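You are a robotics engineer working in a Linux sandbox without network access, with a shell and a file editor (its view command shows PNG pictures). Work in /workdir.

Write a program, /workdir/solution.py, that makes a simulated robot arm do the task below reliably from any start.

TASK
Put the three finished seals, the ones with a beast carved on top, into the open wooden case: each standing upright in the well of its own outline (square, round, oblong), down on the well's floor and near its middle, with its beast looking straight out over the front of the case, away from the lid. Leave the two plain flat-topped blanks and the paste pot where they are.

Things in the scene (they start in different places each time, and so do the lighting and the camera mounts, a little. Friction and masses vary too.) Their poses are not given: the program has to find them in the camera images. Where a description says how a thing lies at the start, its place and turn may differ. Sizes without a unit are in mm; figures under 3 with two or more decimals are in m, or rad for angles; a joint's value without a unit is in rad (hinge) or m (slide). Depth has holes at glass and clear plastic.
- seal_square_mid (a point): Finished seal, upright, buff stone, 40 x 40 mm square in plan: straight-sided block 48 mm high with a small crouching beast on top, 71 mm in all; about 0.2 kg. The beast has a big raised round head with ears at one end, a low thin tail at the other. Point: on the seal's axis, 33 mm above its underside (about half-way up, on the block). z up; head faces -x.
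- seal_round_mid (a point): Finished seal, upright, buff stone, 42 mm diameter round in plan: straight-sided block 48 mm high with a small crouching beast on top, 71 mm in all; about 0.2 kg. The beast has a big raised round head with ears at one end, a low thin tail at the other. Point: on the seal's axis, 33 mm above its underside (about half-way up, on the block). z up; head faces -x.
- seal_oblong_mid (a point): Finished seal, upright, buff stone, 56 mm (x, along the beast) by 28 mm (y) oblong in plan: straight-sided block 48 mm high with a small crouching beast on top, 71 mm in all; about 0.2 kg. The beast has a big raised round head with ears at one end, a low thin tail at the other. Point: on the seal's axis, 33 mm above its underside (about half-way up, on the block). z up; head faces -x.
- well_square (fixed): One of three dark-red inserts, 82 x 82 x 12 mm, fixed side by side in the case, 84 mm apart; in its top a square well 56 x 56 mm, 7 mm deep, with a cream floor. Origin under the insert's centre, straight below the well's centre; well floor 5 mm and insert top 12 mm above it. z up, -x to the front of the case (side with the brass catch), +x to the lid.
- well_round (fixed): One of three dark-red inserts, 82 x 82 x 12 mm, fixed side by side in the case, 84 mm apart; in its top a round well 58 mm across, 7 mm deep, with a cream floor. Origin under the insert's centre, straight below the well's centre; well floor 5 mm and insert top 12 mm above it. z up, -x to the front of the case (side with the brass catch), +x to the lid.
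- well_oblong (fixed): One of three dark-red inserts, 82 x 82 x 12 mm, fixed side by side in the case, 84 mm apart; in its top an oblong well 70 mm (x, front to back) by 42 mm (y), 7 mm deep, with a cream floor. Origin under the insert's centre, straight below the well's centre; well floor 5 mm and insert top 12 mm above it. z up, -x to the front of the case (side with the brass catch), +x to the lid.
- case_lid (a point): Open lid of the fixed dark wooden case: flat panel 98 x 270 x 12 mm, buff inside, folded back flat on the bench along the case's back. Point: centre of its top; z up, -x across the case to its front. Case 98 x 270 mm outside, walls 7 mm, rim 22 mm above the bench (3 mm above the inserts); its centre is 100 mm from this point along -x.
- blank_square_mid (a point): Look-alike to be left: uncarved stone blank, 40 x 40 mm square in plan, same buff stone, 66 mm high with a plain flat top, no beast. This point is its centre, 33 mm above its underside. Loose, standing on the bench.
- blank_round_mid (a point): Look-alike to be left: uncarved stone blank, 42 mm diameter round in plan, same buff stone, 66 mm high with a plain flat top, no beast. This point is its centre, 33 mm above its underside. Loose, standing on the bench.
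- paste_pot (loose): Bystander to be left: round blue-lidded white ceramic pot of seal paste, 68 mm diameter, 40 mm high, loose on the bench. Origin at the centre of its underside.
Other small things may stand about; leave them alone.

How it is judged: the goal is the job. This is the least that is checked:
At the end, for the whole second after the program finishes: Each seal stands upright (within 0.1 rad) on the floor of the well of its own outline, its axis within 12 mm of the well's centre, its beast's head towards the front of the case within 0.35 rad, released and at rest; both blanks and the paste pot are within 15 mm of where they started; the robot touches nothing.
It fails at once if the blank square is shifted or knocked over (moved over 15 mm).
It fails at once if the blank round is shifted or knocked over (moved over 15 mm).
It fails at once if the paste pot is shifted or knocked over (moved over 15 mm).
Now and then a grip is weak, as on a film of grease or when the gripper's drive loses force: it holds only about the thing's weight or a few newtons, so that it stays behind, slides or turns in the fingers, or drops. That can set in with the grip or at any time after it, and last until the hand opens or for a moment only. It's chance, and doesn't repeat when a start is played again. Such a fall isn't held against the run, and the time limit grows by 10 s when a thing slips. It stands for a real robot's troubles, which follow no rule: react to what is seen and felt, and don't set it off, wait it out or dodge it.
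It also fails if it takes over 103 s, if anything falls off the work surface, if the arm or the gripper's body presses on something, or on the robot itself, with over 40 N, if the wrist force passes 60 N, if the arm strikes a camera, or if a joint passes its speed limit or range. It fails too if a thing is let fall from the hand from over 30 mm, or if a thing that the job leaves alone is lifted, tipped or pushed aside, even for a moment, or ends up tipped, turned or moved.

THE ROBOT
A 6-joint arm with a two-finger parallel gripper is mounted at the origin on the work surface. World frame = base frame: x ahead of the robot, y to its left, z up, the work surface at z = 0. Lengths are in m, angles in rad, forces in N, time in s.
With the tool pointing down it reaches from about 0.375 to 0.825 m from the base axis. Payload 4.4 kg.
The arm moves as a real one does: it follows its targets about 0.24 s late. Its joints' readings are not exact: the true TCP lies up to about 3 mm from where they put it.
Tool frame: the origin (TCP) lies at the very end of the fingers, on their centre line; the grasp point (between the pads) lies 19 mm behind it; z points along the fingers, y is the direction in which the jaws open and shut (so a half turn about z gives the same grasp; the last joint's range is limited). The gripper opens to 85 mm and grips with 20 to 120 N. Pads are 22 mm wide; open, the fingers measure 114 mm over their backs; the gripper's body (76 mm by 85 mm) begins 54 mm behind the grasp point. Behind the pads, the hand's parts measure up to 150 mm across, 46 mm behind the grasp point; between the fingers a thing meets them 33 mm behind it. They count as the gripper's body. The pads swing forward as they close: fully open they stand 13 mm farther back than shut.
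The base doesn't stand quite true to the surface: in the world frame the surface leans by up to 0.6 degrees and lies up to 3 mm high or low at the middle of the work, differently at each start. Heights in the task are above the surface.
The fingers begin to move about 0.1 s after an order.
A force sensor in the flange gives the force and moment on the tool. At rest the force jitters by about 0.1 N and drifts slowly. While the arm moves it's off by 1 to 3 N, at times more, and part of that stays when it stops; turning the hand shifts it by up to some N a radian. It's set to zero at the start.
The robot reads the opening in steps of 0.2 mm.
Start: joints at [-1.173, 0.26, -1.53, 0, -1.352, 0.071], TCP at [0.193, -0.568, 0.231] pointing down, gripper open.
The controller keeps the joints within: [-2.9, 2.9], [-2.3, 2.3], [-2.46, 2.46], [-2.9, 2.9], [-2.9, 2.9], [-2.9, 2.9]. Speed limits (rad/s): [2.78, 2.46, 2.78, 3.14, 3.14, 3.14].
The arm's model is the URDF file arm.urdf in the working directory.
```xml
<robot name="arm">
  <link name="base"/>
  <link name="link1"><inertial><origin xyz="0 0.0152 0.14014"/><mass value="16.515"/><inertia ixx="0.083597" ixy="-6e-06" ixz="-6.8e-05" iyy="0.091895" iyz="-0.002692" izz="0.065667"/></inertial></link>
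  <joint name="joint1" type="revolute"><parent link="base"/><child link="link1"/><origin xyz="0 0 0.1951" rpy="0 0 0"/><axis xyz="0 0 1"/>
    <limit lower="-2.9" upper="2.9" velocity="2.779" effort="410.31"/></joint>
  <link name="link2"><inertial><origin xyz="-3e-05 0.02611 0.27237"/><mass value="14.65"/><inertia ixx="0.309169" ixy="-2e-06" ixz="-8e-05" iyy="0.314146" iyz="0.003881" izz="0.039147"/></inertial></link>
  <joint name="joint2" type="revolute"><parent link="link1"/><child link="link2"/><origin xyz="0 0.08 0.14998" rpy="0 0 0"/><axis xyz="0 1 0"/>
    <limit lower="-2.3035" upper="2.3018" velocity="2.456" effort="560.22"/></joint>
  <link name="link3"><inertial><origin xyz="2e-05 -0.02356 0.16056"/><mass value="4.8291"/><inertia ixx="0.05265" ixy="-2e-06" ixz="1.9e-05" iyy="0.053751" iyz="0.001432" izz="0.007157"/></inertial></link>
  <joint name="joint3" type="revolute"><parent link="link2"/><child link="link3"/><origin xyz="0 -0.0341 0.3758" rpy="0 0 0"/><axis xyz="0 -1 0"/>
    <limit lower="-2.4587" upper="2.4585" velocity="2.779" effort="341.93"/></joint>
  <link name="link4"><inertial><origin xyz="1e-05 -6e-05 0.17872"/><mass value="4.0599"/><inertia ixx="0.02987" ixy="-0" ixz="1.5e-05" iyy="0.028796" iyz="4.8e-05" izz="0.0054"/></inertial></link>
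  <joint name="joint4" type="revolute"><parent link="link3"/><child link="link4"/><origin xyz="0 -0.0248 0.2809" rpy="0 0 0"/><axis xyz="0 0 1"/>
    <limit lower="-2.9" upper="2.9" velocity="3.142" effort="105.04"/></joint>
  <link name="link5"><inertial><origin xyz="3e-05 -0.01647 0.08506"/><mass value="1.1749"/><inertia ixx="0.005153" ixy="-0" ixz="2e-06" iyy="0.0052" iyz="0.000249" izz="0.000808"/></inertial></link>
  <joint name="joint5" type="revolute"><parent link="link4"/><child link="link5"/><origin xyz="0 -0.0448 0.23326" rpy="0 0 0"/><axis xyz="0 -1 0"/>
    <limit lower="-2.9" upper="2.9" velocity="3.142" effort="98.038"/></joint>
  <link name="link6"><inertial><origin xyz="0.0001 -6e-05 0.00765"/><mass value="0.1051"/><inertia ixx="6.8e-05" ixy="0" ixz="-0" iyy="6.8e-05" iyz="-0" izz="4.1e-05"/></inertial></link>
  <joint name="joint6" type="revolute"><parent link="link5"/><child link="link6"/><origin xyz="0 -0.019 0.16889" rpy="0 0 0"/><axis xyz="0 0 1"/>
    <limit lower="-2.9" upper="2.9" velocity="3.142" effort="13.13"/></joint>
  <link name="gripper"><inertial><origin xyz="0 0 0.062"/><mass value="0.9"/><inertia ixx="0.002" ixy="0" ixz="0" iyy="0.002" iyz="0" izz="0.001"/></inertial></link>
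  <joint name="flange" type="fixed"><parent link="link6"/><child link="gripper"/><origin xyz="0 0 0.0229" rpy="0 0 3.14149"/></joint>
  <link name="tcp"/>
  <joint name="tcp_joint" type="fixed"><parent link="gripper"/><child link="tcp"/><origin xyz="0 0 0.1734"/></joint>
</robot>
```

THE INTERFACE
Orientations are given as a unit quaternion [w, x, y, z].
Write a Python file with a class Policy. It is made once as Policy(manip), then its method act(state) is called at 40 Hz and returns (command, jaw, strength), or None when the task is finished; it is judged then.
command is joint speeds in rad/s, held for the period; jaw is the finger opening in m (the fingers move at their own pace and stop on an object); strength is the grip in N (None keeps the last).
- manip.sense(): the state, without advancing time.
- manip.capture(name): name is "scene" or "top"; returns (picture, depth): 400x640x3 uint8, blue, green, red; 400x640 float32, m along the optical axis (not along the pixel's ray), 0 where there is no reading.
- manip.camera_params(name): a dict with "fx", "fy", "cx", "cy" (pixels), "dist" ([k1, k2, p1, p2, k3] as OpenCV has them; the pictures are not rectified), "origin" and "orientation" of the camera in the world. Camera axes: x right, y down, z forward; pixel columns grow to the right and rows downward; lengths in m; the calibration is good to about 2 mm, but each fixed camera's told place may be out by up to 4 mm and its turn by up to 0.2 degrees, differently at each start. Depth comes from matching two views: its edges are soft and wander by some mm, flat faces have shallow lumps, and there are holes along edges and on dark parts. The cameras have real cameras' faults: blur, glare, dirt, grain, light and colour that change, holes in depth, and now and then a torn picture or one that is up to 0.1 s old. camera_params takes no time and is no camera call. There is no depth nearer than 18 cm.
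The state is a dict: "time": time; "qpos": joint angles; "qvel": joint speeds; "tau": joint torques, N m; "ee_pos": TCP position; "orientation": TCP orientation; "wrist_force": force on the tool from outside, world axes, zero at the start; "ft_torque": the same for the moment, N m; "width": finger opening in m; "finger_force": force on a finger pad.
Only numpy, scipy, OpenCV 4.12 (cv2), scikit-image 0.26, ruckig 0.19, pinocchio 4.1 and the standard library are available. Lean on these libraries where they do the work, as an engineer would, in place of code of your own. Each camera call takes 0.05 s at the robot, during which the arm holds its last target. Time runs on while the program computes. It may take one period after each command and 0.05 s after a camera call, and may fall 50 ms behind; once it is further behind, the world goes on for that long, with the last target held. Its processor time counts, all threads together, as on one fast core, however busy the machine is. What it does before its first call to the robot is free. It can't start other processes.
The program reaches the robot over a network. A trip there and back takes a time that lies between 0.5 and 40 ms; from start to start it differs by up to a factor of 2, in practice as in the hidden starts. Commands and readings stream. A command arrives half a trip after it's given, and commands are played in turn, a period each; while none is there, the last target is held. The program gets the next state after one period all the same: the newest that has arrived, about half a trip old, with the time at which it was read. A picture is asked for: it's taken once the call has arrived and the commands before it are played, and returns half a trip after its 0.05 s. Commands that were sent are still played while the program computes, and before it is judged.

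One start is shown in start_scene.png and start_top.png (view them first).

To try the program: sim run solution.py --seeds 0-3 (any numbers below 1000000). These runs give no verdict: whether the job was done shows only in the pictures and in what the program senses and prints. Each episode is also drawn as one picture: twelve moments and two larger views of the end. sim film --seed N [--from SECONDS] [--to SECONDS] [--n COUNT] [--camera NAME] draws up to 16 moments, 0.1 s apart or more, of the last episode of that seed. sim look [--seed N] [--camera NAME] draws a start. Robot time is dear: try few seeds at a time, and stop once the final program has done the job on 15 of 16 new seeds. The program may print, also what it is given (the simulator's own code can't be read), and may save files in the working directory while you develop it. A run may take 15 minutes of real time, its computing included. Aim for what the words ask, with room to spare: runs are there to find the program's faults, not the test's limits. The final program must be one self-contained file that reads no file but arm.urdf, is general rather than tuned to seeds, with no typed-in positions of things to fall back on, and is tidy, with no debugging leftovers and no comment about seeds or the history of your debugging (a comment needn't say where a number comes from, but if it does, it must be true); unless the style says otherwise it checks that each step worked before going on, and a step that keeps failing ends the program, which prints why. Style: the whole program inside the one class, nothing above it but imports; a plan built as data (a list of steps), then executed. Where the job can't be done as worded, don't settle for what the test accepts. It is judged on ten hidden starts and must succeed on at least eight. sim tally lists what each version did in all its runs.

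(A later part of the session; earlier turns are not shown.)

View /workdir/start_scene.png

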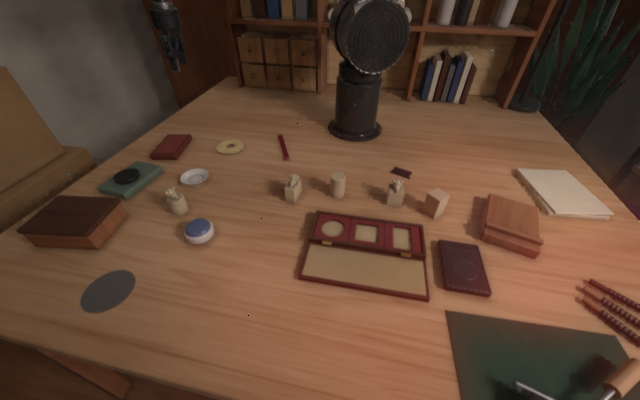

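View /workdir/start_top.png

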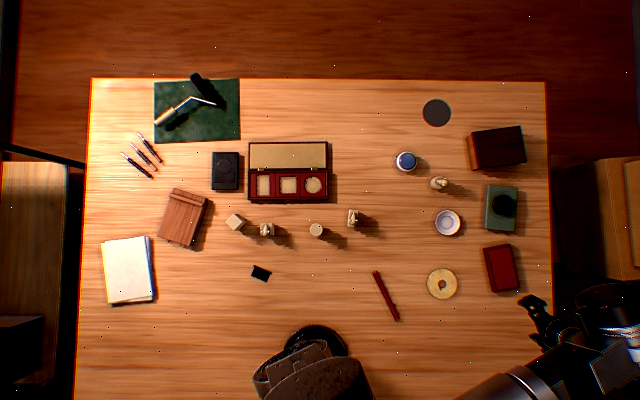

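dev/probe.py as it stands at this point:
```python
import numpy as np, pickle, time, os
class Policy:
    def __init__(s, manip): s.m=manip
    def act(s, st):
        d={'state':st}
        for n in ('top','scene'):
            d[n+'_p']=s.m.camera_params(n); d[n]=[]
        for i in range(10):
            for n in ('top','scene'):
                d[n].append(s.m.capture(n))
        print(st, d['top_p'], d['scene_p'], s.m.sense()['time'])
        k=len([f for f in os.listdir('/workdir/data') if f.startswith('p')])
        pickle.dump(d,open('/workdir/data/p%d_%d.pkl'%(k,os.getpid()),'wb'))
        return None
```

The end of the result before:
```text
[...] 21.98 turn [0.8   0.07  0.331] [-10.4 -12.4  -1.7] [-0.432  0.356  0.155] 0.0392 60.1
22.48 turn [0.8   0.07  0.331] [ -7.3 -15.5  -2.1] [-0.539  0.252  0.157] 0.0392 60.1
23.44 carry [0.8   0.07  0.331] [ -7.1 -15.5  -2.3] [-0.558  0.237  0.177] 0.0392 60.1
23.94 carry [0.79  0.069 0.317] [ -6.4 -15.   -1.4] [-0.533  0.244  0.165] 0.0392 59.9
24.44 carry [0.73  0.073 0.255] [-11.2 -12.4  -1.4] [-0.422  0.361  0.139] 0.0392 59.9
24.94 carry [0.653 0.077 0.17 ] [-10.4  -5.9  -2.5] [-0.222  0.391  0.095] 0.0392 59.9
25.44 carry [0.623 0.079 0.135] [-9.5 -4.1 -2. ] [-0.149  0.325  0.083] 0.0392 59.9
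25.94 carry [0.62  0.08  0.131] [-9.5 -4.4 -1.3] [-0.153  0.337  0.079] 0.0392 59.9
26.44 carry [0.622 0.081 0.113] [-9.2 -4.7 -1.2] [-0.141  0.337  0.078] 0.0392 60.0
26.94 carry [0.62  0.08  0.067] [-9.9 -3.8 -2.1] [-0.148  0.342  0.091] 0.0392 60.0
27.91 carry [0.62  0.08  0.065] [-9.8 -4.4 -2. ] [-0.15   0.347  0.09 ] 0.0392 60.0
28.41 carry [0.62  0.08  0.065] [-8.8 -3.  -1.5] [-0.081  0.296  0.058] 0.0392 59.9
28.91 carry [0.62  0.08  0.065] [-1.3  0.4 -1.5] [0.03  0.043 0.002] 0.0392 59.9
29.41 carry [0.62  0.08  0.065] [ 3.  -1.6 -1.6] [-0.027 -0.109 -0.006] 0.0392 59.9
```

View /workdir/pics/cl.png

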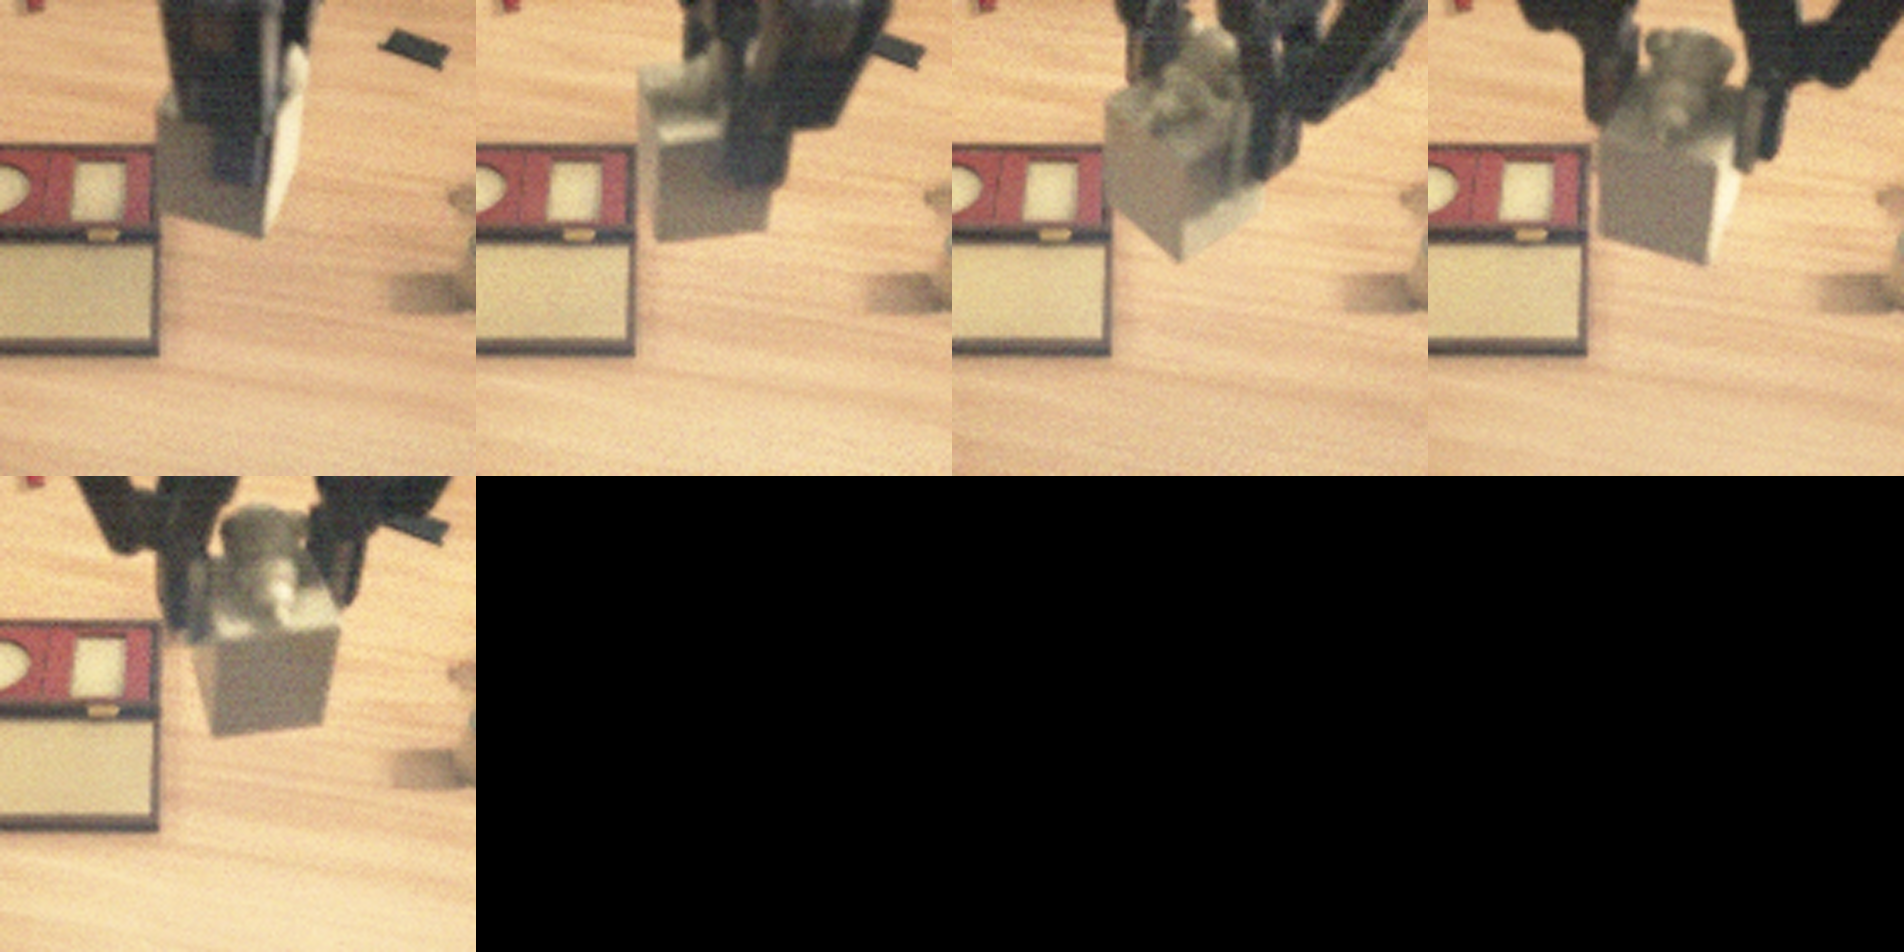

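```bash
cd /workdir; sed -e 's#/workdir/data/p%d_%d.pkl#/workdir/data/q%d_%d.pkl#' -e 's/print(st, .*/print(d["top_p"]["origin"][0])/' dev/probe.py > dev/probe2.py; sim run dev/probe2.py --seeds 4-11 | tee /tmp/o.txt | grep -v peaks; python3 - <<'E'
import re,glob,pickle,os
t=open('/tmp/o.txt').read()
m={int(a):float(b) for a,b in re.findall(r'seed (\d+): ran.*?printed:\s+([\d.]+)',t,re.S)}
for f in glob.glob('data/q*.pkl'):
    x=pickle.load(open(f,'rb'))['top_p']['origin'][0]
    os.rename(f,'data/s%d.pkl'%[k for k,v in m.items() if abs(v-x)<1e-7][0])
E
rm data/close.pkl; ls data
```

```bash
cd /workdir; python3 - <<'E'
import pickle,cv2,numpy as np
ims=[]
for s in range(12):
    d=pickle.load(open(f'data/s{s}.pkl','rb'))
    ims.append(cv2.resize(np.median([a for a,b in d['top']],0).astype(np.uint8)[110:290,170:490],None,fx=2,fy=2,interpolation=cv2.INTER_CUBIC))
cv2.imwrite('pics/all.png',np.vstack([np.hstack(ims[i:i+3]) for i in range(0,12,3)]))
E
```

View /workdir/pics/all.png

```text
seed 4: ran (2.79 s, 0.12 s of it while the program computed)
  printed:
    0.4102944654873239
seed 5: ran (3.13 s, 0.33 s of it while the program computed)
  printed:
    0.41164186775647454
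seed 6: ran (3.14 s, 0.33 s of it while the program computed)
  printed:
    0.44804499803786724
seed 7: ran (2.98 s, 0.24 s of it while the program computed)
  printed:
    0.3942153307596392
seed 8: ran (2.79 s, 0.17 s of it while the program computed)
  printed:
    0.43765127640376766
seed 9: ran (2.98 s, 0.17 s of it while the program computed)
  printed:
    0.4187205416335915
seed 10: ran (2.87 s, 0.12 s of it while the program computed)
  printed:
    0.44641774113542515
seed 11: ran (2.81 s, 0.13 s of it while the program computed)
  printed:
    0.40479049587180393
8 run
close2.pkl
s0.pkl
s1.pkl
s10.pkl
s11.pkl
s2.pkl
s3.pkl
s4.pkl
s5.pkl
s6.pkl
s7.pkl
s8.pkl
s9.pkl
```

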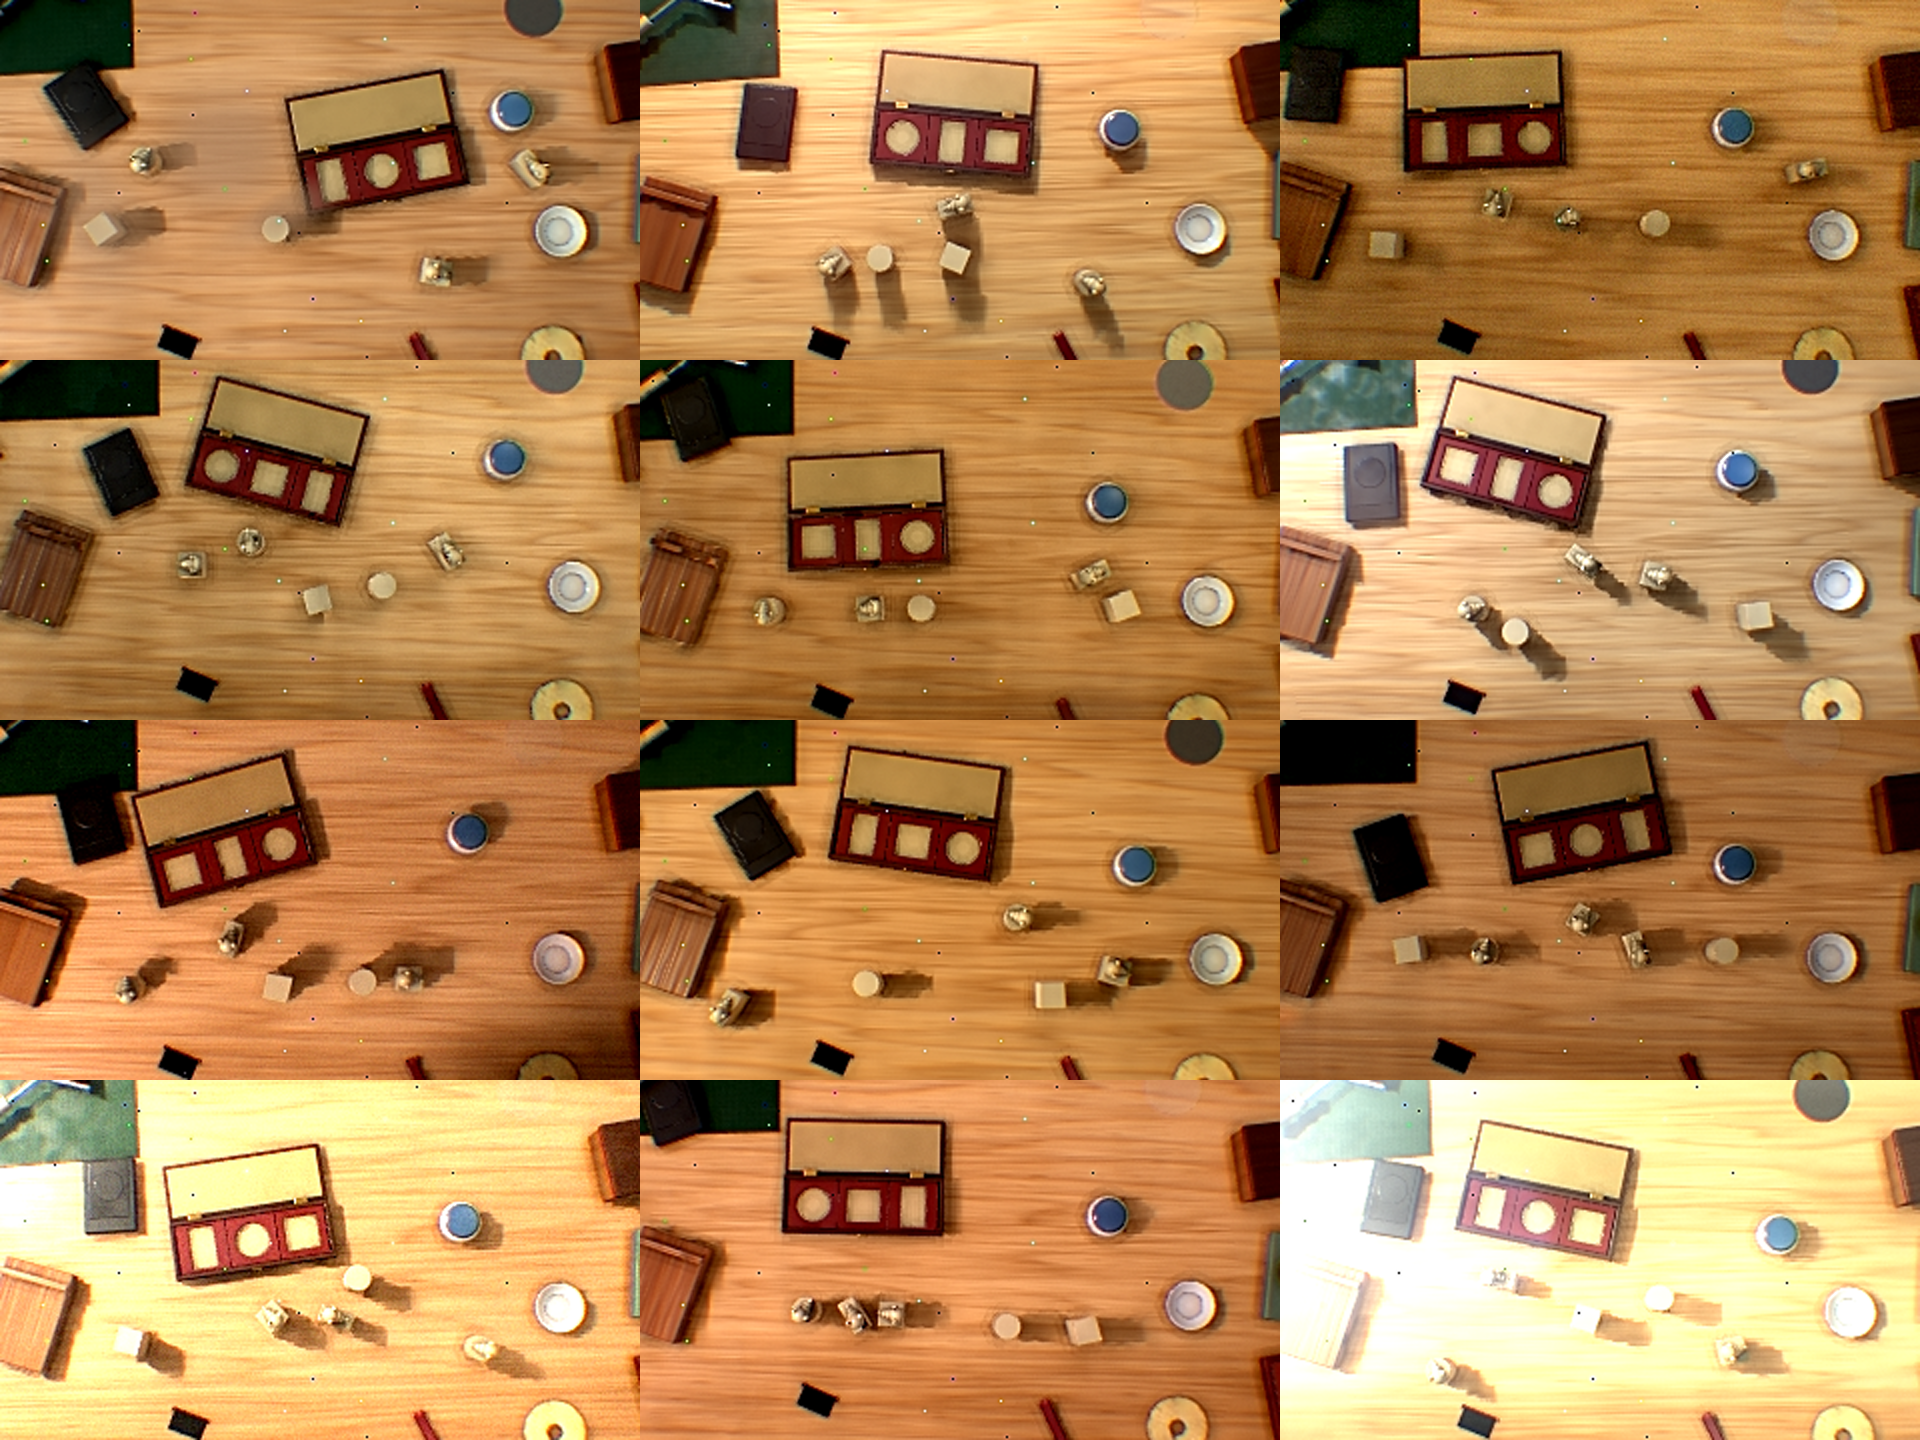

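```bash
cd /workdir; cat > dev/per.py <<'E'
import itertools
from types import SimpleNamespace

import cv2
import numpy as np
from scipy import ndimage
from scipy.optimize import least_squares, linear_sum_assignment
from scipy.spatial.transform import Rotation
from skimage.feature import peak_local_max
from skimage.segmentation import watershed


class Per:
    # Half length, half width and height of each stone's block.
    BLOCK = {"square": (0.020, 0.020, 0.048), "round": (0.021, 0.021, 0.048), "oblong": (0.028, 0.014, 0.048),
             "blank square": (0.020, 0.020, 0.066), "blank round": (0.021, 0.021, 0.066)}
    SEALS = ("square", "round", "oblong")
    MID = 0.033
    BEAST = {k: 1e-3 * np.array([[-8 * s, 0, 59, 10.5], [-8 * s, 9, 67, 3.5], [-8 * s, -9, 67, 3.5], [-8 * s - 9, 0, 57, 4],
                                 [3 * s, 0, 53, 7.5], [10 * s, 0, 52, 5], [16 * s, 0, 51, 3]])
             for k, s in (("square", 1), ("round", 1), ("oblong", 1.3))}
    WELL = {"square": (0.028, 0.028), "round": (0.029, 0.029), "oblong": (0.035, 0.021)}
    WELL_PITCH, FLOOR, INSERT, RIM, LID = 0.084, 0.012, 0.019, 0.022, 0.012
    CASE = (0.049, 0.135)
    MIDDLE = np.array([0.55, 0.0, 0.0])
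    BLUR = {"top": 0.6, "scene": 0.8}
    DEPTH_BLUR = 1.0

    @staticmethod
    def _turn(yaw, pitch=0.0, roll=0.0):
        return Rotation.from_euler("ZYX", [yaw, pitch, roll]).as_matrix()

    @staticmethod
    def _wrap(angle):
        return (angle + np.pi) % (2 * np.pi) - np.pi

    def _camera(self, name):
        p = self.manip.camera_params(name)
        K = np.array([[p["fx"], 0, p["cx"]], [0, p["fy"], p["cy"]], [0, 0, 1]])
        pixels = np.stack(np.meshgrid(np.arange(640.0), np.arange(400.0)), -1)
        rays = cv2.undistortPoints(pixels.reshape(-1, 1, 2), K, p["dist"]).reshape(400, 640, 2)
        return SimpleNamespace(name=name, K=K, dist=np.array(p["dist"]), origin=np.array(p["origin"]),
                               R=Rotation.from_quat(p["orientation"], scalar_first=True).as_matrix(),
                               rays=np.dstack([rays, np.ones((400, 640))]).astype(np.float32))

    def _expose(self, cam, count):
        """Take several frames and keep their per-pixel medians."""
        pictures, depths = zip(*(self.manip.capture(cam.name) for _ in range(count)))
        cam.colour = np.mean(self._ranked(pictures)[count // 4:count - count // 4], axis=0, dtype=np.float32)
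        depths = np.array(self._ranked(depths))
        holes = (depths == 0).sum(0)
        middle = np.minimum([(holes + count - 1) // 2, (holes + count) // 2], count - 1)
        cam.depth = np.take_along_axis(depths, middle, 0).mean(0)
        cam.depth[holes > count - 2] = np.nan
        self._unproject(cam)

    @staticmethod
    def _ranked(frames):
        """The frames sorted pixel by pixel."""
        frames = list(frames)
        for end in range(len(frames), 1, -1):
            for i in range(end - 1):
                frames[i], frames[i + 1] = np.minimum(frames[i], frames[i + 1]), np.maximum(frames[i], frames[i + 1])
        return frames

    @staticmethod
    def _unproject(cam):
        cam.points = cv2.transform(cam.rays * cam.depth[..., None], np.c_[cam.R, cam.origin])

    @staticmethod
    def _project(cam, points):
        local = (np.reshape(points, (-1, 3)) - cam.origin) @ cam.R
        return cv2.projectPoints(local, np.zeros(3), np.zeros(3), cam.K, cam.dist)[0].reshape(-1, 2)

    def _level(self, cam):
        """Move the camera's pose so that the bench it sees is z = 0; return the bench's height and slopes."""
        p = cam.points[::3, ::3].reshape(-1, 3) - self.MIDDLE
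        p = p[(np.abs(p) < (0.3, 0.5, 0.025)).all(1)]
        design = np.c_[np.ones(len(p)), p[:, :2]]
        plane = np.array([np.median(p[:, 2]), 0, 0])
        for band in (0.008, 0.005, 0.003, 0.003):
            near = np.abs(design @ plane - p[:, 2]) < band
            plane = np.linalg.lstsq(design[near], p[near, 2], rcond=None)[0]
        lean = self._turn(0, -plane[1], plane[2])
        cam.origin = self.MIDDLE + (cam.origin - self.MIDDLE - (0, 0, plane[0])) @ lean
        cam.R = lean.T @ cam.R
        return plane

    def _patch(self, cam, centre, radius, fine):
        """The pixels round a point, with `fine` x `fine` rays through each."""
        u, v = np.rint(self._project(cam, centre)[0]).astype(int)
        half = int(radius * cam.K[0, 0] / ((centre - cam.origin) @ cam.R[:, 2])) + 3
        window = np.s_[max(v - half, 0):v + half + 1, max(u - half, 0):u + half + 1]
        rays = cv2.resize(cam.rays[window], None, fx=fine, fy=fine) @ cam.R.T.astype(np.float32)
        return SimpleNamespace(cam=cam, window=window, rays=rays, colour=cam.colour[window], points=cam.points[window])

    @staticmethod
    def _soften(patch, layers, blur):
        """Per-ray values as the camera's pixels would show them."""
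        small = cv2.resize(layers.astype(np.float32, copy=False), patch.colour.shape[1::-1], interpolation=cv2.INTER_AREA)
        return cv2.GaussianBlur(small, (0, 0), blur, borderType=cv2.BORDER_REPLICATE)

    # ---- the case

    @staticmethod
    def _outline(shape, half, xy):
        """Signed distance from an outline, negative inside."""
        if shape == "round":
            return np.hypot(xy[..., 0], xy[..., 1]) - half[0]
        return np.maximum(np.abs(xy[..., 0]) - half[0], np.abs(xy[..., 1]) - half[1])

    def _case_layers(self, patch, pose, order):
        """How much each ray sees of a well's floor, a well's mouth, the inserts, the case and the lid."""
        def at(height):
            reach = (height - patch.cam.origin[2]) / patch.rays[..., 2:]
            return (patch.cam.origin[:2] + reach * patch.rays[..., :2] - pose[:2]) @ self._turn(pose[2])[:2, :2]

        def wells(xy):
            return np.min([self._outline(shape, self.WELL[shape], xy - (0, (i - 1) * self.WELL_PITCH))
                           for i, shape in enumerate(order)], axis=0)

        mouth, rim = wells(at(self.INSERT)), at(self.RIM)
        distances = [np.maximum(mouth, wells(at(self.FLOOR))), mouth,
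                     self._outline("box", np.subtract(self.CASE, 0.007), rim), self._outline("box", self.CASE, rim),
                     self._outline("box", self.CASE, at(self.LID) - (0.1, 0))]
        return np.clip(0.5 - np.dstack(distances) / 0.003, 0, 1)

    def _spot_case(self, cam):
        """Rough pose of the case, by matching its light and dark pattern on a plan view of the bench."""
        cell = 0.005
        x, y = np.meshgrid(np.arange(0.15, 1.0, cell), np.arange(-0.65, 0.65, cell), indexing="ij")
        uv = self._project(cam, np.dstack([x, y, np.full_like(x, self.INSERT)])).reshape(*x.shape, 2)
        plan = cv2.remap(np.sqrt(cam.colour[..., 1]), uv.astype(np.float32), None, cv2.INTER_LINEAR)
        grid = cell * np.stack(np.meshgrid(*[np.arange(-41, 42)] * 2, indexing="ij"), -1)
        best = (-1.0, None)
        for yaw in np.arange(-np.pi, np.pi, 0.1):
            xy = grid @ self._turn(yaw)[:2, :2]
            light = self._outline("box", np.subtract(self.CASE, 0.007), xy - (0.1, 0)) < 0
            for i in (-1, 0, 1):
                light |= self._outline("box", (0.028, 0.025), xy - (0, i * self.WELL_PITCH)) < 0
            inside = self._outline("box", (0.099, self.CASE[1]), xy - (0.05, 0)) < 0
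            template = (inside * (light - light[inside].mean())).astype(np.float32)
            _, score, _, (j, i) = cv2.minMaxLoc(cv2.matchTemplate(plan, template, cv2.TM_CCORR))
            if score > best[0]:
                best = (score, np.array([x[i + 41, 0], y[0, j + 41], yaw]))
        return best[1]

    def _fit_case(self, cam, pose, orders):
        """The case's pose and the order of its wells that best explain one camera's picture, and the misfit."""
        patch = self._patch(cam, np.r_[pose[:2], self.INSERT], 0.145, 1)
        seen = self._case_layers(patch, pose, self.SEALS)[..., 2] > 0.99
        seen &= ~ndimage.binary_dilation(patch.points[..., 2] > 0.032, iterations=2)
        patch.rays = patch.rays[seen]
        green = patch.colour[seen][:, 1]
        green = (green - green.mean()) / green.std()

        def misfit(pose, order):
            layers = self._case_layers(patch, pose, order)[0, :, :2]
            design = np.c_[np.ones(len(layers)), layers]
            return design @ np.linalg.lstsq(design, green, rcond=None)[0] - green

        fits = [(least_squares(misfit, pose, args=(order,), x_scale=(1, 1, 10), max_nfev=12, xtol=1e-4), order)
                for order in orders]
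        fit, order = min(fits, key=lambda f: f[0].cost)
        return fit.x, order, np.mean(fit.fun ** 2)

    def _register(self):
        """Level both cameras, find the case, and shift the cameras so that they agree on where it is."""
        planes = [self._level(cam) for cam in self.cams]
        for cam in self.cams:
            self._unproject(cam)
        top, scene = self.cams
        top_pose, self.order, top_misfit = self._fit_case(top, self._spot_case(top), itertools.permutations(self.SEALS))
        scene_pose, _, scene_misfit = self._fit_case(scene, top_pose, [self.order])
        self.case = (top_pose + scene_pose) / 2
        for cam, pose in zip(self.cams, (top_pose, scene_pose)):
            cam.origin[:2] += self.case[:2] - pose[:2]
            self._unproject(cam)
        self.dbg = (top_pose - scene_pose, top_misfit, scene_misfit)

    def _well(self, shape):
        """The middle of a well's floor."""
        offset = (self.order.index(shape) - 1) * self.WELL_PITCH
        return np.r_[self.case[:2], self.FLOOR] + offset * self._turn(self.case[2])[:, 1]

    def _support(self, xy):
        """Height of what a stone at xy would stand on."""
        local = (xy - self.case[:2]) @ self._turn(self.case[2])[:2, :2]
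        if min(np.linalg.norm(self._well(shape)[:2] - xy) for shape in self.SEALS) < 0.012:
            return self.FLOOR
        if self._outline("box", self.CASE, local) < 0:
            return self.INSERT
        return self.LID if self._outline("box", self.CASE, local - (0.1, 0)) < 0 else 0.0

    # ---- the stones

    def _cast(self, patch, kind, pos, rot, shade=False):
        """Ray-cast a stone: the depth along each ray (inf on a miss) and, if asked, layers that explain its shading."""
        a, b, h = self.BLOCK[kind]
        o = ((patch.cam.origin - pos) @ rot + (0, 0, self.MID)).astype(np.float32)
        d = rot.T.astype(np.float32) @ patch.rays.reshape(-1, 3).T
        length = np.linalg.norm(d, axis=0)
        d /= length
        skip = -(o - np.float32((0, 0, self.MID))) @ d
        o = o[:, None] + skip * d
        with np.errstate(divide="ignore", invalid="ignore"):
            low, high = (np.float32([[-a], [-b], [0]]) - o) / d, (np.float32([[a], [b], [h]]) - o) / d
            enter, leave = np.minimum(low, high), np.maximum(low, high)
            if kind.endswith("round"):
                flat = d[0] ** 2 + d[1] ** 2
                mid = -(o[0] * d[0] + o[1] * d[1]) / flat
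                root = np.sqrt(mid ** 2 - (o[0] ** 2 + o[1] ** 2 - a * a) / flat)
                enter[:2], leave[:2] = mid - root, mid + root
            t = enter.max(0)
            t[~(t < leave.min(0))] = np.inf
            block = t
            balls = self.BEAST.get(kind, np.zeros((0, 4))).astype(np.float32)
            along = balls[:, :3] @ d - (o * d).sum(0)
            room = along ** 2 + (balls[:, 3] ** 2 - (balls[:, :3] ** 2).sum(1))[:, None] + 2 * balls[:, :3] @ o - (o * o).sum(0)
            hits = np.where(room > 0, along - np.sqrt(room), np.inf)
        t = np.minimum(block, hits.min(0, initial=np.inf))
        depth = ((t + skip) / length).reshape(patch.rays.shape[:2])
        if not shade:
            return depth
        hit = np.flatnonzero(np.isfinite(t))
        p = (o[:, hit] + t[hit] * d[:, hit]).T
        face = enter[:, hit].argmax(0)
        normal = -np.sign(d[:, hit].T) * np.eye(3, dtype=np.float32)[face]
        if kind.endswith("round"):
            normal[face < 2, :2] = p[face < 2, :2] / a
        beast = t[hit] < block[hit]
        ball = balls[hits[:, hit[beast]].argmin(0)]
        normal[beast] = (p[beast] - ball[:, :3]) / ball[:, 3:]
        towards = normal @ balls[:, :3].T - (normal * p).sum(1)[:, None]
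        apart = (p * p).sum(1)[:, None] - 2 * p @ balls[:, :3].T + (balls[:, :3] ** 2).sum(1)
        shadow = np.minimum((balls[:, 3] ** 2 * np.maximum(towards, 0) / (apart + 1e-7) ** 1.5).sum(1), 1)
        layers = np.zeros((len(t), 7), np.float32)
        layers[hit] = np.c_[np.ones(len(hit)), normal, beast, shadow, (face == 2) & ~beast]
        return depth, layers.reshape(*depth.shape, -1)

    def _heights(self, patch, depth):
        """The height image that the camera would give of a ray-cast stone in front of the bench and case."""
        height = np.maximum(patch.cam.origin[2] + depth * patch.rays[..., 2], patch.ground)
        return self._soften(patch, height, self.DEPTH_BLUR)

    def _stone_patch(self, cam, centre, others, fine, radius=0.046):
        """A patch round a stone, with what lies behind it and the pixels that other things spoil."""
        patch = self._patch(cam, centre, radius, fine)
        patch.case = self._case_layers(patch, self.case, self.order)
        patch.ground = np.maximum(patch.case[..., 3] * self.INSERT - patch.case[..., 0] * (self.INSERT - self.FLOOR),
                                  patch.case[..., 4] * self.LID).astype(np.float32)
        own = np.linalg.norm(patch.points[..., :2] - centre[:2], axis=-1)
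        foreign = own > 0.06
        for other in others:
            foreign |= np.linalg.norm(patch.points[..., :2] - other[:2], axis=-1) < own
        foreign &= patch.points[..., 2] > self._soften(patch, patch.ground, 1.0) + 0.008
        patch.clear = ~ndimage.binary_dilation(ndimage.binary_opening(foreign))
        patch.height = np.nan_to_num(patch.points[..., 2])
        patch.weight = (patch.clear & np.isfinite(patch.points[..., 2])).astype(np.float32)
        return patch

    def _lumps(self):
        """Centre and top height of everything stone-sized that the top camera sees."""
        p = self.cams[0].points
        reach = np.hypot(p[..., 0], p[..., 1])
        height = np.nan_to_num(p[..., 2])
        height = np.where(np.isnan(p[..., 2]), cv2.medianBlur(height, 5), height)
        height = cv2.GaussianBlur(height, (0, 0), 1.0) * ((reach > 0.28) & (reach < 0.9) & (p[..., 0] > 0.15))
        peaks = peak_local_max(height, min_distance=8, threshold_abs=0.024, p_norm=2)
        seeds = np.zeros(height.shape, int)
        seeds[tuple(peaks.T)] = np.arange(1, len(peaks) + 1)
        labels = watershed(-height, seeds, mask=height > 0.022)
        lumps = []
        for i, (window, peak) in enumerate(zip(ndimage.find_objects(labels), height[tuple(peaks.T)])):
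            body = p[window][(labels[window] == i + 1) & (height[window] > peak - 0.028)]
            if peak < 0.1 and 40 < len(body) < 400:
                lumps.append(np.r_[np.nanmean(body[:, :2], axis=0), peak])
        return lumps

    def _rests(self, kind, lying):
        """The ways a stone can rest: (rotation, height of its middle over the support)."""
        a, b, _ = self.BLOCK[kind]
        span = {"blank round": 0.1, "blank square": np.pi / 2}.get(kind, 2 * np.pi)
        yaws = np.arange(0, span - 1e-6, np.pi / 8)
        if not lying:
            return [(self._turn(yaw), self.MID) for yaw in yaws]
        return [(self._turn(yaw, np.pi / 2) @ self._turn(i * np.pi / 2), (a, b)[i % 2])
                for yaw in yaws for i in range(4 if kind in self.SEALS else 1)]

    def _match(self, patches, kind, pos, rot):
        """Misfit of a stone's pose to the height images, which may each be shifted by a few pixels; and the shifts."""
        total, shifts = 0.0, []
        for patch in patches:
            model = cv2.copyMakeBorder(self._heights(patch, self._cast(patch, kind, pos, rot)), 3, 3, 3, 3, cv2.BORDER_REPLICATE)
            error = np.lib.stride_tricks.sliding_window_view(model, patch.height.shape) - patch.height
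            cost = (np.minimum(error ** 2, 0.02 ** 2) * patch.weight).sum((2, 3)) / patch.weight.sum()
            shift = np.unravel_index(cost.argmin(), cost.shape)
            total += cost[shift]
            shifts.append(3.0 - np.array(shift[::-1]))
        return np.sqrt(total / len(patches)), shifts

    def _survey(self):
        """Find the stones: the three seals by name, each with its middle, rotation and misfit."""
        lumps = self._lumps()
        kinds = list(self.BLOCK)
        cost = np.full((len(kinds), len(lumps) + len(kinds)), 0.02)
        poses = {}
        for j, lump in enumerate(lumps):
            support = self._support(lump[:2])
            lying = lump[2] - support < 0.052
            if lying and not self.handled:
                continue
            others = [o for o in lumps if o is not lump]
            patches = [self._stone_patch(cam, np.r_[lump[:2], (lump[2] + support) / 2], others, 1) for cam in self.cams]
            for i, kind in enumerate(kinds):
                for rot, height in self._rests(kind, lying):
                    pos = np.r_[lump[:2], support + height]
                    misfit, shifts = self._match(patches, kind, pos, rot)
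                    if misfit < cost[i, j]:
                        cost[i, j] = misfit
                        poses[i, j] = SimpleNamespace(kind=kind, pos=pos, rot=rot, others=others, misfit=misfit, shifts=shifts)
        self.cost = cost[:, :len(lumps)]
        found = [poses[pair] for pair in zip(*linear_sum_assignment(cost ** 2)) if pair in poses]
        return {stone.kind: stone for stone in found}

    def _picture_terms(self, patch, stone):
        """Prepare a patch for refinement: its colour channels, background layers and the pixels that count."""
        cover = self._soften(patch, np.isfinite(self._cast(patch, stone.kind, stone.pos, stone.rot)), 0.5)
        patch.used = ndimage.binary_dilation(cover > 0.5, iterations=4) & patch.clear
        b, g, r = np.moveaxis(np.sqrt(patch.colour[patch.used] + 10), -1, 0)
        light = (b + g + r) / 3
        patch.channels = np.c_[light / light.mean(), (r - b) / light]
        v, u = np.nonzero(patch.used)
        step = max(cover.shape) / 5
        knots = np.arange(0.5, 5) * step
        bumps = [np.exp(-((w[:, None] - knots) / step) ** 2) for w in (u, v)]
        smooth = (bumps[0][:, :, None] * bumps[1][:, None, :]).reshape(len(u), -1)
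        patch.backdrop = np.c_[smooth, self._soften(patch, patch.case, self.BLUR[patch.cam.name])[patch.used]]
        patch.trust = np.ones(len(u))

    def _residuals(self, patch, kind, pos, rot):
        """Colour misfit with the lighting and the background solved for, and the height image, for one pose."""
        depth, layers = self._cast(patch, kind, pos, rot, shade=True)
        layers = self._soften(patch, layers, self.BLUR[patch.cam.name])[patch.used]
        design = np.c_[layers, (1 - layers[:, :1]) * patch.backdrop]
        weighted = design.T * patch.trust
        gains = np.linalg.solve(weighted @ design + 1e-3 * np.eye(design.shape[1]), weighted @ patch.channels)
        return design @ gains - patch.channels, self._heights(patch, depth)
E
cat > dev/t1.py <<'E'
import sys,pickle,time; sys.path.insert(0,'dev')
from per import *
np.set_printoptions(precision=4,suppress=True,linewidth=200)
class M:
    def __init__(s,d): s.d=d; s.i={'top':0,'scene':0}
    def camera_params(s,n): return s.d[n+'_p']
    def capture(s,n): s.i[n]+=1; return s.d[n][(s.i[n]-1)%len(s.d[n])]
def setup(s,cls=Per):
    p=cls(); p.manip=M(pickle.load(open(f'data/s{s}.pkl','rb'))); p.handled=False
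    p.cams=[p._camera(n) for n in('top','scene')]
    T=[time.process_time()]
    for c in p.cams: p._expose(c,8)
    T.append(time.process_time()); p._register(); T.append(time.process_time()); p.st=p._survey(); T.append(time.process_time()); p.T=np.diff(T)
    return p
if __name__=='__main__':
  cv2.setNumThreads(1)
  for s in range(12):
    p=setup(s)
    print(s,p.T,p.case,p.order,p.dbg)
    for k,v in p.st.items(): print('   ',k,v.pos,round(np.arctan2(v.rot[1,0],v.rot[0,0]),2),round(v.misfit*1e3,2),np.ravel(v.shifts), (1e3*p.cost[:,np.argmin(abs(p.cost-v.misfit).min(0))]).round(1), p.cost.shape)
E
export OMP_NUM_THREADS=1 OPENBLAS_NUM_THREADS=1; python3 dev/t1.py
```

```text
0 [0.0596 0.3956 0.4774] [ 0.553  -0.1477  0.1887] ('square', 'round', 'oblong') (array([ 0.0023,  0.001 , -0.0044]), np.float64(0.10869638632599687), np.float64(0.09044673104677084))
    square [ 0.3892 -0.2242  0.033 ] -1.57 3.75 [ 1.  0. -1. -2.] [3.7 4.7 5.8 6.1 5.6] (5, 14)
    round [0.5685 0.2336 0.033 ] -0.79 3.59 [ 0. -1.  0. -1.] [4.3 3.6 6.  6.6 5.6] (5, 14)
    oblong [ 0.5517 -0.3871  0.033 ] 0.79 4.0 [ 1. -1. -1. -1.] [6.8 6.5 4.  7.8 7.6] (5, 14)
    blank square [0.4579 0.2962 0.033 ] 0.39 4.49 [-1.  0. -1.  0.] [6.4 7.2 6.6 4.5 5.9] (5, 14)
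    blank round [0.4586 0.0239 0.033 ] 0.0 3.25 [ 0.  0.  0. -1.] [5.  4.8 6.3 4.8 3.2] (5, 14)
1 [0.1916 0.5852 0.5157] [ 0.6056 -0.0247 -0.115 ] ('square', 'oblong', 'round') (array([-0.005 ,  0.0061,  0.0034]), np.float64(0.0705584384673665), np.float64(0.044212436916096096))
    square [0.4037 0.1725 0.033 ] -0.79 4.11 [0. 0. 0. 0.] [4.1 4.9 5.7 6.5 6.2] (5, 18)
    round [ 0.3648 -0.2437  0.033 ] 0.79 3.78 [1. 0. 0. 0.] [4.3 3.8 5.4 5.7 4.9] (5, 18)
    oblong [ 0.4947 -0.0273  0.033 ] 1.96 3.51 [-1.  0.  0. -1.] [5.8 6.2 3.5 6.1 6.7] (5, 18)
    blank square [ 0.4106 -0.0238  0.033 ] 1.18 3.72 [0. 0. 0. 0.] [6.1 7.3 7.  3.7 6. ] (5, 18)
    blank round [0.4129 0.0918 0.033 ] 0.0 3.23 [0. 0. 1. 0.] [5.3 5.4 6.4 4.2 3.2] (5, 18)
2 [0.2126 0.4202 0.3892] [0.6042 0.1498 0.0595] ('round', 'square', 'oblong') (array([ 0.0048, -0.0004,  0.0035]), np.float64(0.06338714097981944), np.float64(0.05728055223525481))
    square [0.4923 0.1221 0.033 ] -0.39 3.86 [0. 0. 1. 0.] [3.9 4.5 6.4 6.  5.2] (5, 16)
    round [0.4719 0.0073 0.033 ] 1.57 2.86 [0. 0. 1. 0.] [3.8 2.9 5.8 5.9 4.9] (5, 16)
    oblong [ 0.5606 -0.3867  0.033 ] -1.18 4.24 [ 1. -1. -1. -1.] [5.5 6.1 4.2 6.4 6.5] (5, 16)
    blank square [0.4244 0.2967 0.033 ] 0.0 3.88 [-1.  0.  1.  0.] [6.2 6.9 6.9 3.9 5.3] (5, 16)
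    blank round [ 0.4671 -0.135   0.033 ] 0.0 3.13 [ 0.  0.  0. -1.] [5.4 5.6 6.4 4.  3.1] (5, 16)
3 [0.0678 0.4754 0.4912] [ 0.6207  0.0704 -0.2441] ('oblong', 'square', 'round') (array([-0.0002, -0.0029,  0.0029]), np.float64(0.07416512336262136), np.float64(0.05365778222251285))
    square [0.4704 0.1922 0.033 ] 1.57 3.19 [-1.  0.  0. -1.] [3.2 4.  6.2 6.2 5.4] (5, 13)
    round [0.5099 0.0937 0.033 ] 0.39 3.53 [-1. -1.  1.  0.] [4.3 3.5 5.7 6.3 5.2] (5, 13)
    oblong [ 0.5003 -0.2275  0.033 ] 0.39 4.31 [ 0. -1.  0.  0.] [5.9 5.6 4.3 7.1 6.6] (5, 13)
    blank square [ 0.4219 -0.0147  0.033 ] 0.39 4.1 [ 0.  0.  0. -1.] [6.2 6.7 6.9 4.1 4.9] (5, 13)
    blank round [ 0.4436 -0.1162  0.033 ] 0.0 2.96 [ 0.  0. -1.  0.] [4.9 4.8 6.1 4.1 3. ] (5, 13)
4 [0.0646 0.5137 0.5651] [0.5443 0.1287 0.064 ] ('round', 'oblong', 'square') (array([-0.0027, -0.0006, -0.0048]), np.float64(0.0584178470310713), np.float64(0.05933506947079518))
    square [0.4268 0.114  0.033 ] 1.57 3.9 [-1.  0.  1. -1.] [3.9 4.2 5.9 5.9 5.5] (5, 11)
    round [0.4189 0.2826 0.033 ] 0.0 3.44 [-1. -1.  2.  0.] [4.7 3.4 5.1 6.5 5.6] (5, 11)
    oblong [ 0.4853 -0.2409  0.033 ] -1.18 3.63 [ 1.  0. -2.  0.] [6.1 6.7 3.6 6.5 7.1] (5, 11)
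    blank square [ 0.4366 -0.289   0.033 ] 0.39 3.87 [1. 0. 0. 0.] [7.  7.5 7.7 3.9 5.5] (5, 11)
    blank round [0.4285 0.0339 0.033 ] 0.0 2.99 [0. 0. 0. 0.] [4.8 4.8 6.3 4.5 3. ] (5, 11)
5 [0.0622 0.516  0.4746] [ 0.6354  0.111  -0.2672] ('round', 'oblong', 'square') (array([-0.0027,  0.0013, -0.006 ]), np.float64(0.1077490688746371), np.float64(0.09138914036722907))
    square [ 0.4651 -0.1334  0.033 ] 1.18 3.63 [0. 0. 0. 1.] [3.6 4.6 5.8 6.2 5.7] (5, 17)
    round [0.4193 0.1615 0.033 ] -1.18 3.21 [0. 0. 1. 0.] [4.5 3.2 5.7 6.4 5.2] (5, 17)
    oblong [ 0.4914 -0.0176  0.033 ] 0.79 3.61 [ 0. -1.  1.  0.] [6.3 6.3 3.6 7.1 6.9] (5, 17)
    blank square [ 0.3995 -0.2905  0.033 ] 0.0 4.48 [ 0.  0. -1.  0.] [5.3 6.2 6.6 4.5 5. ] (5, 17)
    blank round [0.3815 0.0936 0.033 ] 0.0 3.27 [0. 0. 0. 0.] [5.2 5.  6.3 5.1 3.3] (5, 17)
6 [0.0646 0.4762 0.3738] [0.6149 0.1018 0.2958] ('round', 'oblong', 'square') (array([-0.0054,  0.    ,  0.0009]), np.float64(0.07031471525748648), np.float64(0.11361429446271411))
    square [ 0.4194 -0.1895  0.033 ] -1.57 4.45 [ 1.  0.  0. -1.] [4.4 5.5 5.8 5.6 5.7] (5, 11)
    round [0.394  0.2561 0.033 ] 0.0 3.7 [-1.  0.  1.  0.] [4.4 3.7 5.6 6.3 5.3] (5, 11)
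    oblong [0.4743 0.0958 0.033 ] -0.39 4.27 [ 0. -1.  1.  1.] [6.2 6.  4.3 7.1 6.6] (5, 11)
    blank square [0.4015 0.0171 0.033 ] 1.18 4.06 [0. 0. 1. 0.] [6.1 6.9 6.9 4.1 5.2] (5, 11)
    blank round [ 0.4116 -0.1155  0.033 ] 0.0 3.58 [0. 0. 0. 0.] [5.1 4.8 6.4 4.8 3.6] (5, 11)
7 [0.0605 0.4007 0.6929] [ 0.6334  0.0604 -0.1187] ('round', 'square', 'oblong') (array([-0.0023, -0.0016,  0.0021]), np.float64(0.05536649458727952), np.float64(0.0771625075500169))
    square [ 0.4292 -0.2673  0.033 ] -1.57 3.48 [ 2.  0. -1. -2.] [3.5 4.4 5.6 6.2 5.4] (5, 16)
    round [ 0.5091 -0.115   0.033 ] 1.18 3.88 [ 0.  0.  1. -1.] [4.6 3.9 5.4 6.3 5.6] (5, 16)
    oblong [0.3484 0.3469 0.033 ] -0.39 4.48 [-1. -1.  1.  0.] [6.1 5.8 4.5 7.2 6.8] (5, 16)
    blank square [ 0.386  -0.1677  0.033 ] 0.0 3.86 [0. 0. 1. 0.] [5.5 6.7 6.9 3.9 5.3] (5, 16)
    blank round [0.3969 0.1203 0.033 ] 0.0 2.97 [0. 0. 1. 0.] [4.4 4.3 6.  4.6 3. ] (5, 16)
8 [0.0577 0.4058 0.5109] [ 0.6395 -0.0261  0.2225] ('oblong', 'round', 'square') (array([-0.007 , -0.0018, -0.0036]), np.float64(0.07452152126889029), np.float64(0.07776222255667191))
    square [ 0.5026 -0.0213  0.033 ] -0.39 3.58 [ 0. -1.  0.  0.] [3.6 4.6 5.9 6.  5.7] (5, 14)
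    round [0.4477 0.1343 0.033 ] -0.79 3.19 [0. 0. 0. 0.] [4.1 3.2 5.6 6.1 5.1] (5, 14)
    oblong [ 0.4591 -0.1149  0.033 ] 0.39 3.56 [ 0. -1.  2.  0.] [6.3 6.  3.6 7.1 6.7] (5, 14)
    blank square [0.4499 0.2513 0.033 ] 0.0 4.23 [-1.  0.  0.  0.] [6.5 7.2 6.9 4.2 5.5] (5, 14)
    blank round [ 0.4588 -0.2487  0.033 ] 0.0 2.8 [1. 0. 0. 0.] [5.3 5.6 6.6 4.3 2.8] (5, 14)
9 [0.0549 0.4463 0.6081] [0.5785 0.072  0.1275] ('square', 'round', 'oblong') (array([ 0.0064,  0.0002, -0.0016]), np.float64(0.08276509803610047), np.float64(0.06236493904512357))
    square [0.4457 0.0385 0.033 ] 0.79 4.22 [ 0.  0.  0. -1.] [4.2 5.5 5.7 5.  5.5] (5, 12)
    round [ 0.3894 -0.2977  0.033 ] 1.18 4.48 [ 1.  0.  0. -1.] [5.  4.5 4.9 6.2 5.7] (5, 12)
    oblong [ 0.4459 -0.0566  0.033 ] -1.96 4.25 [ 2.  1. -2. -2.] [5.8 6.4 4.3 7.2 7.1] (5, 12)
    blank square [0.4163 0.2677 0.033 ] 1.18 3.85 [-1.  0.  1. -1.] [5.6 6.1 6.8 3.8 4.4] (5, 12)
    blank round [ 0.5054 -0.1013  0.033 ] 0.0 3.48 [0. 0. 0. 0.] [5.3 5.1 6.5 4.7 3.5] (5, 12)
10 [0.3666 0.4011 0.5272] [0.6046 0.1167 0.0053] ('oblong', 'square', 'round') (array([-0.0026, -0.0029, -0.0012]), np.float64(0.04285082378887104), np.float64(0.06494747134957386))
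    square [0.425  0.0602 0.033 ] 1.57 3.76 [-1.  0.  1.  0.] [3.8 4.  6.  6.1 5.6] (5, 16)
    round [0.4244 0.199  0.033 ] -0.79 3.84 [-1.  0.  1.  0.] [4.4 3.8 5.3 6.3 5.5] (5, 16)
    oblong [0.4226 0.121  0.033 ] 0.39 3.87 [ 0.  0.  1. -1.] [6.4 6.4 3.9 7.2 7.2] (5, 16)
    blank square [ 0.405  -0.2513  0.033 ] 0.39 4.09 [0. 0. 0. 0.] [5.9 6.7 6.7 4.1 4.9] (5, 16)
    blank round [ 0.409  -0.1239  0.033 ] 0.0 3.38 [ 0.  0. -1. -1.] [5.3 5.6 6.2 4.1 3.4] (5, 16)
11 [0.0629 0.3979 0.4266] [ 0.6135  0.0785 -0.2087] ('square', 'round', 'oblong') (array([-0.0044,  0.0015,  0.0015]), np.float64(0.13370225143915712), np.float64(0.07258869608750318))
    square [ 0.388  -0.2346  0.033 ] -1.18 3.73 [ 1.  0. -1. -1.] [3.7 4.7 6.  5.4 5. ] (5, 12)
    round [0.3548 0.2356 0.033 ] 0.39 3.19 [-1.  0.  1.  0.] [4.2 3.2 5.5 6.5 5.3] (5, 12)
    oblong [0.5099 0.1464 0.033 ] -1.57 4.08 [ 0.  0. -1. -2.] [5.9 6.1 4.1 7.  7.3] (5, 12)
    blank square [0.4405 0.0009 0.033 ] 1.18 3.91 [ 0.  0. -1.  0.] [5.8 6.4 6.2 3.9 5.1] (5, 12)
    blank round [ 0.4738 -0.1199  0.033 ] 0.0 3.32 [0. 0. 0. 0.] [4.9 4.6 6.5 4.6 3.3] (5, 12)
```

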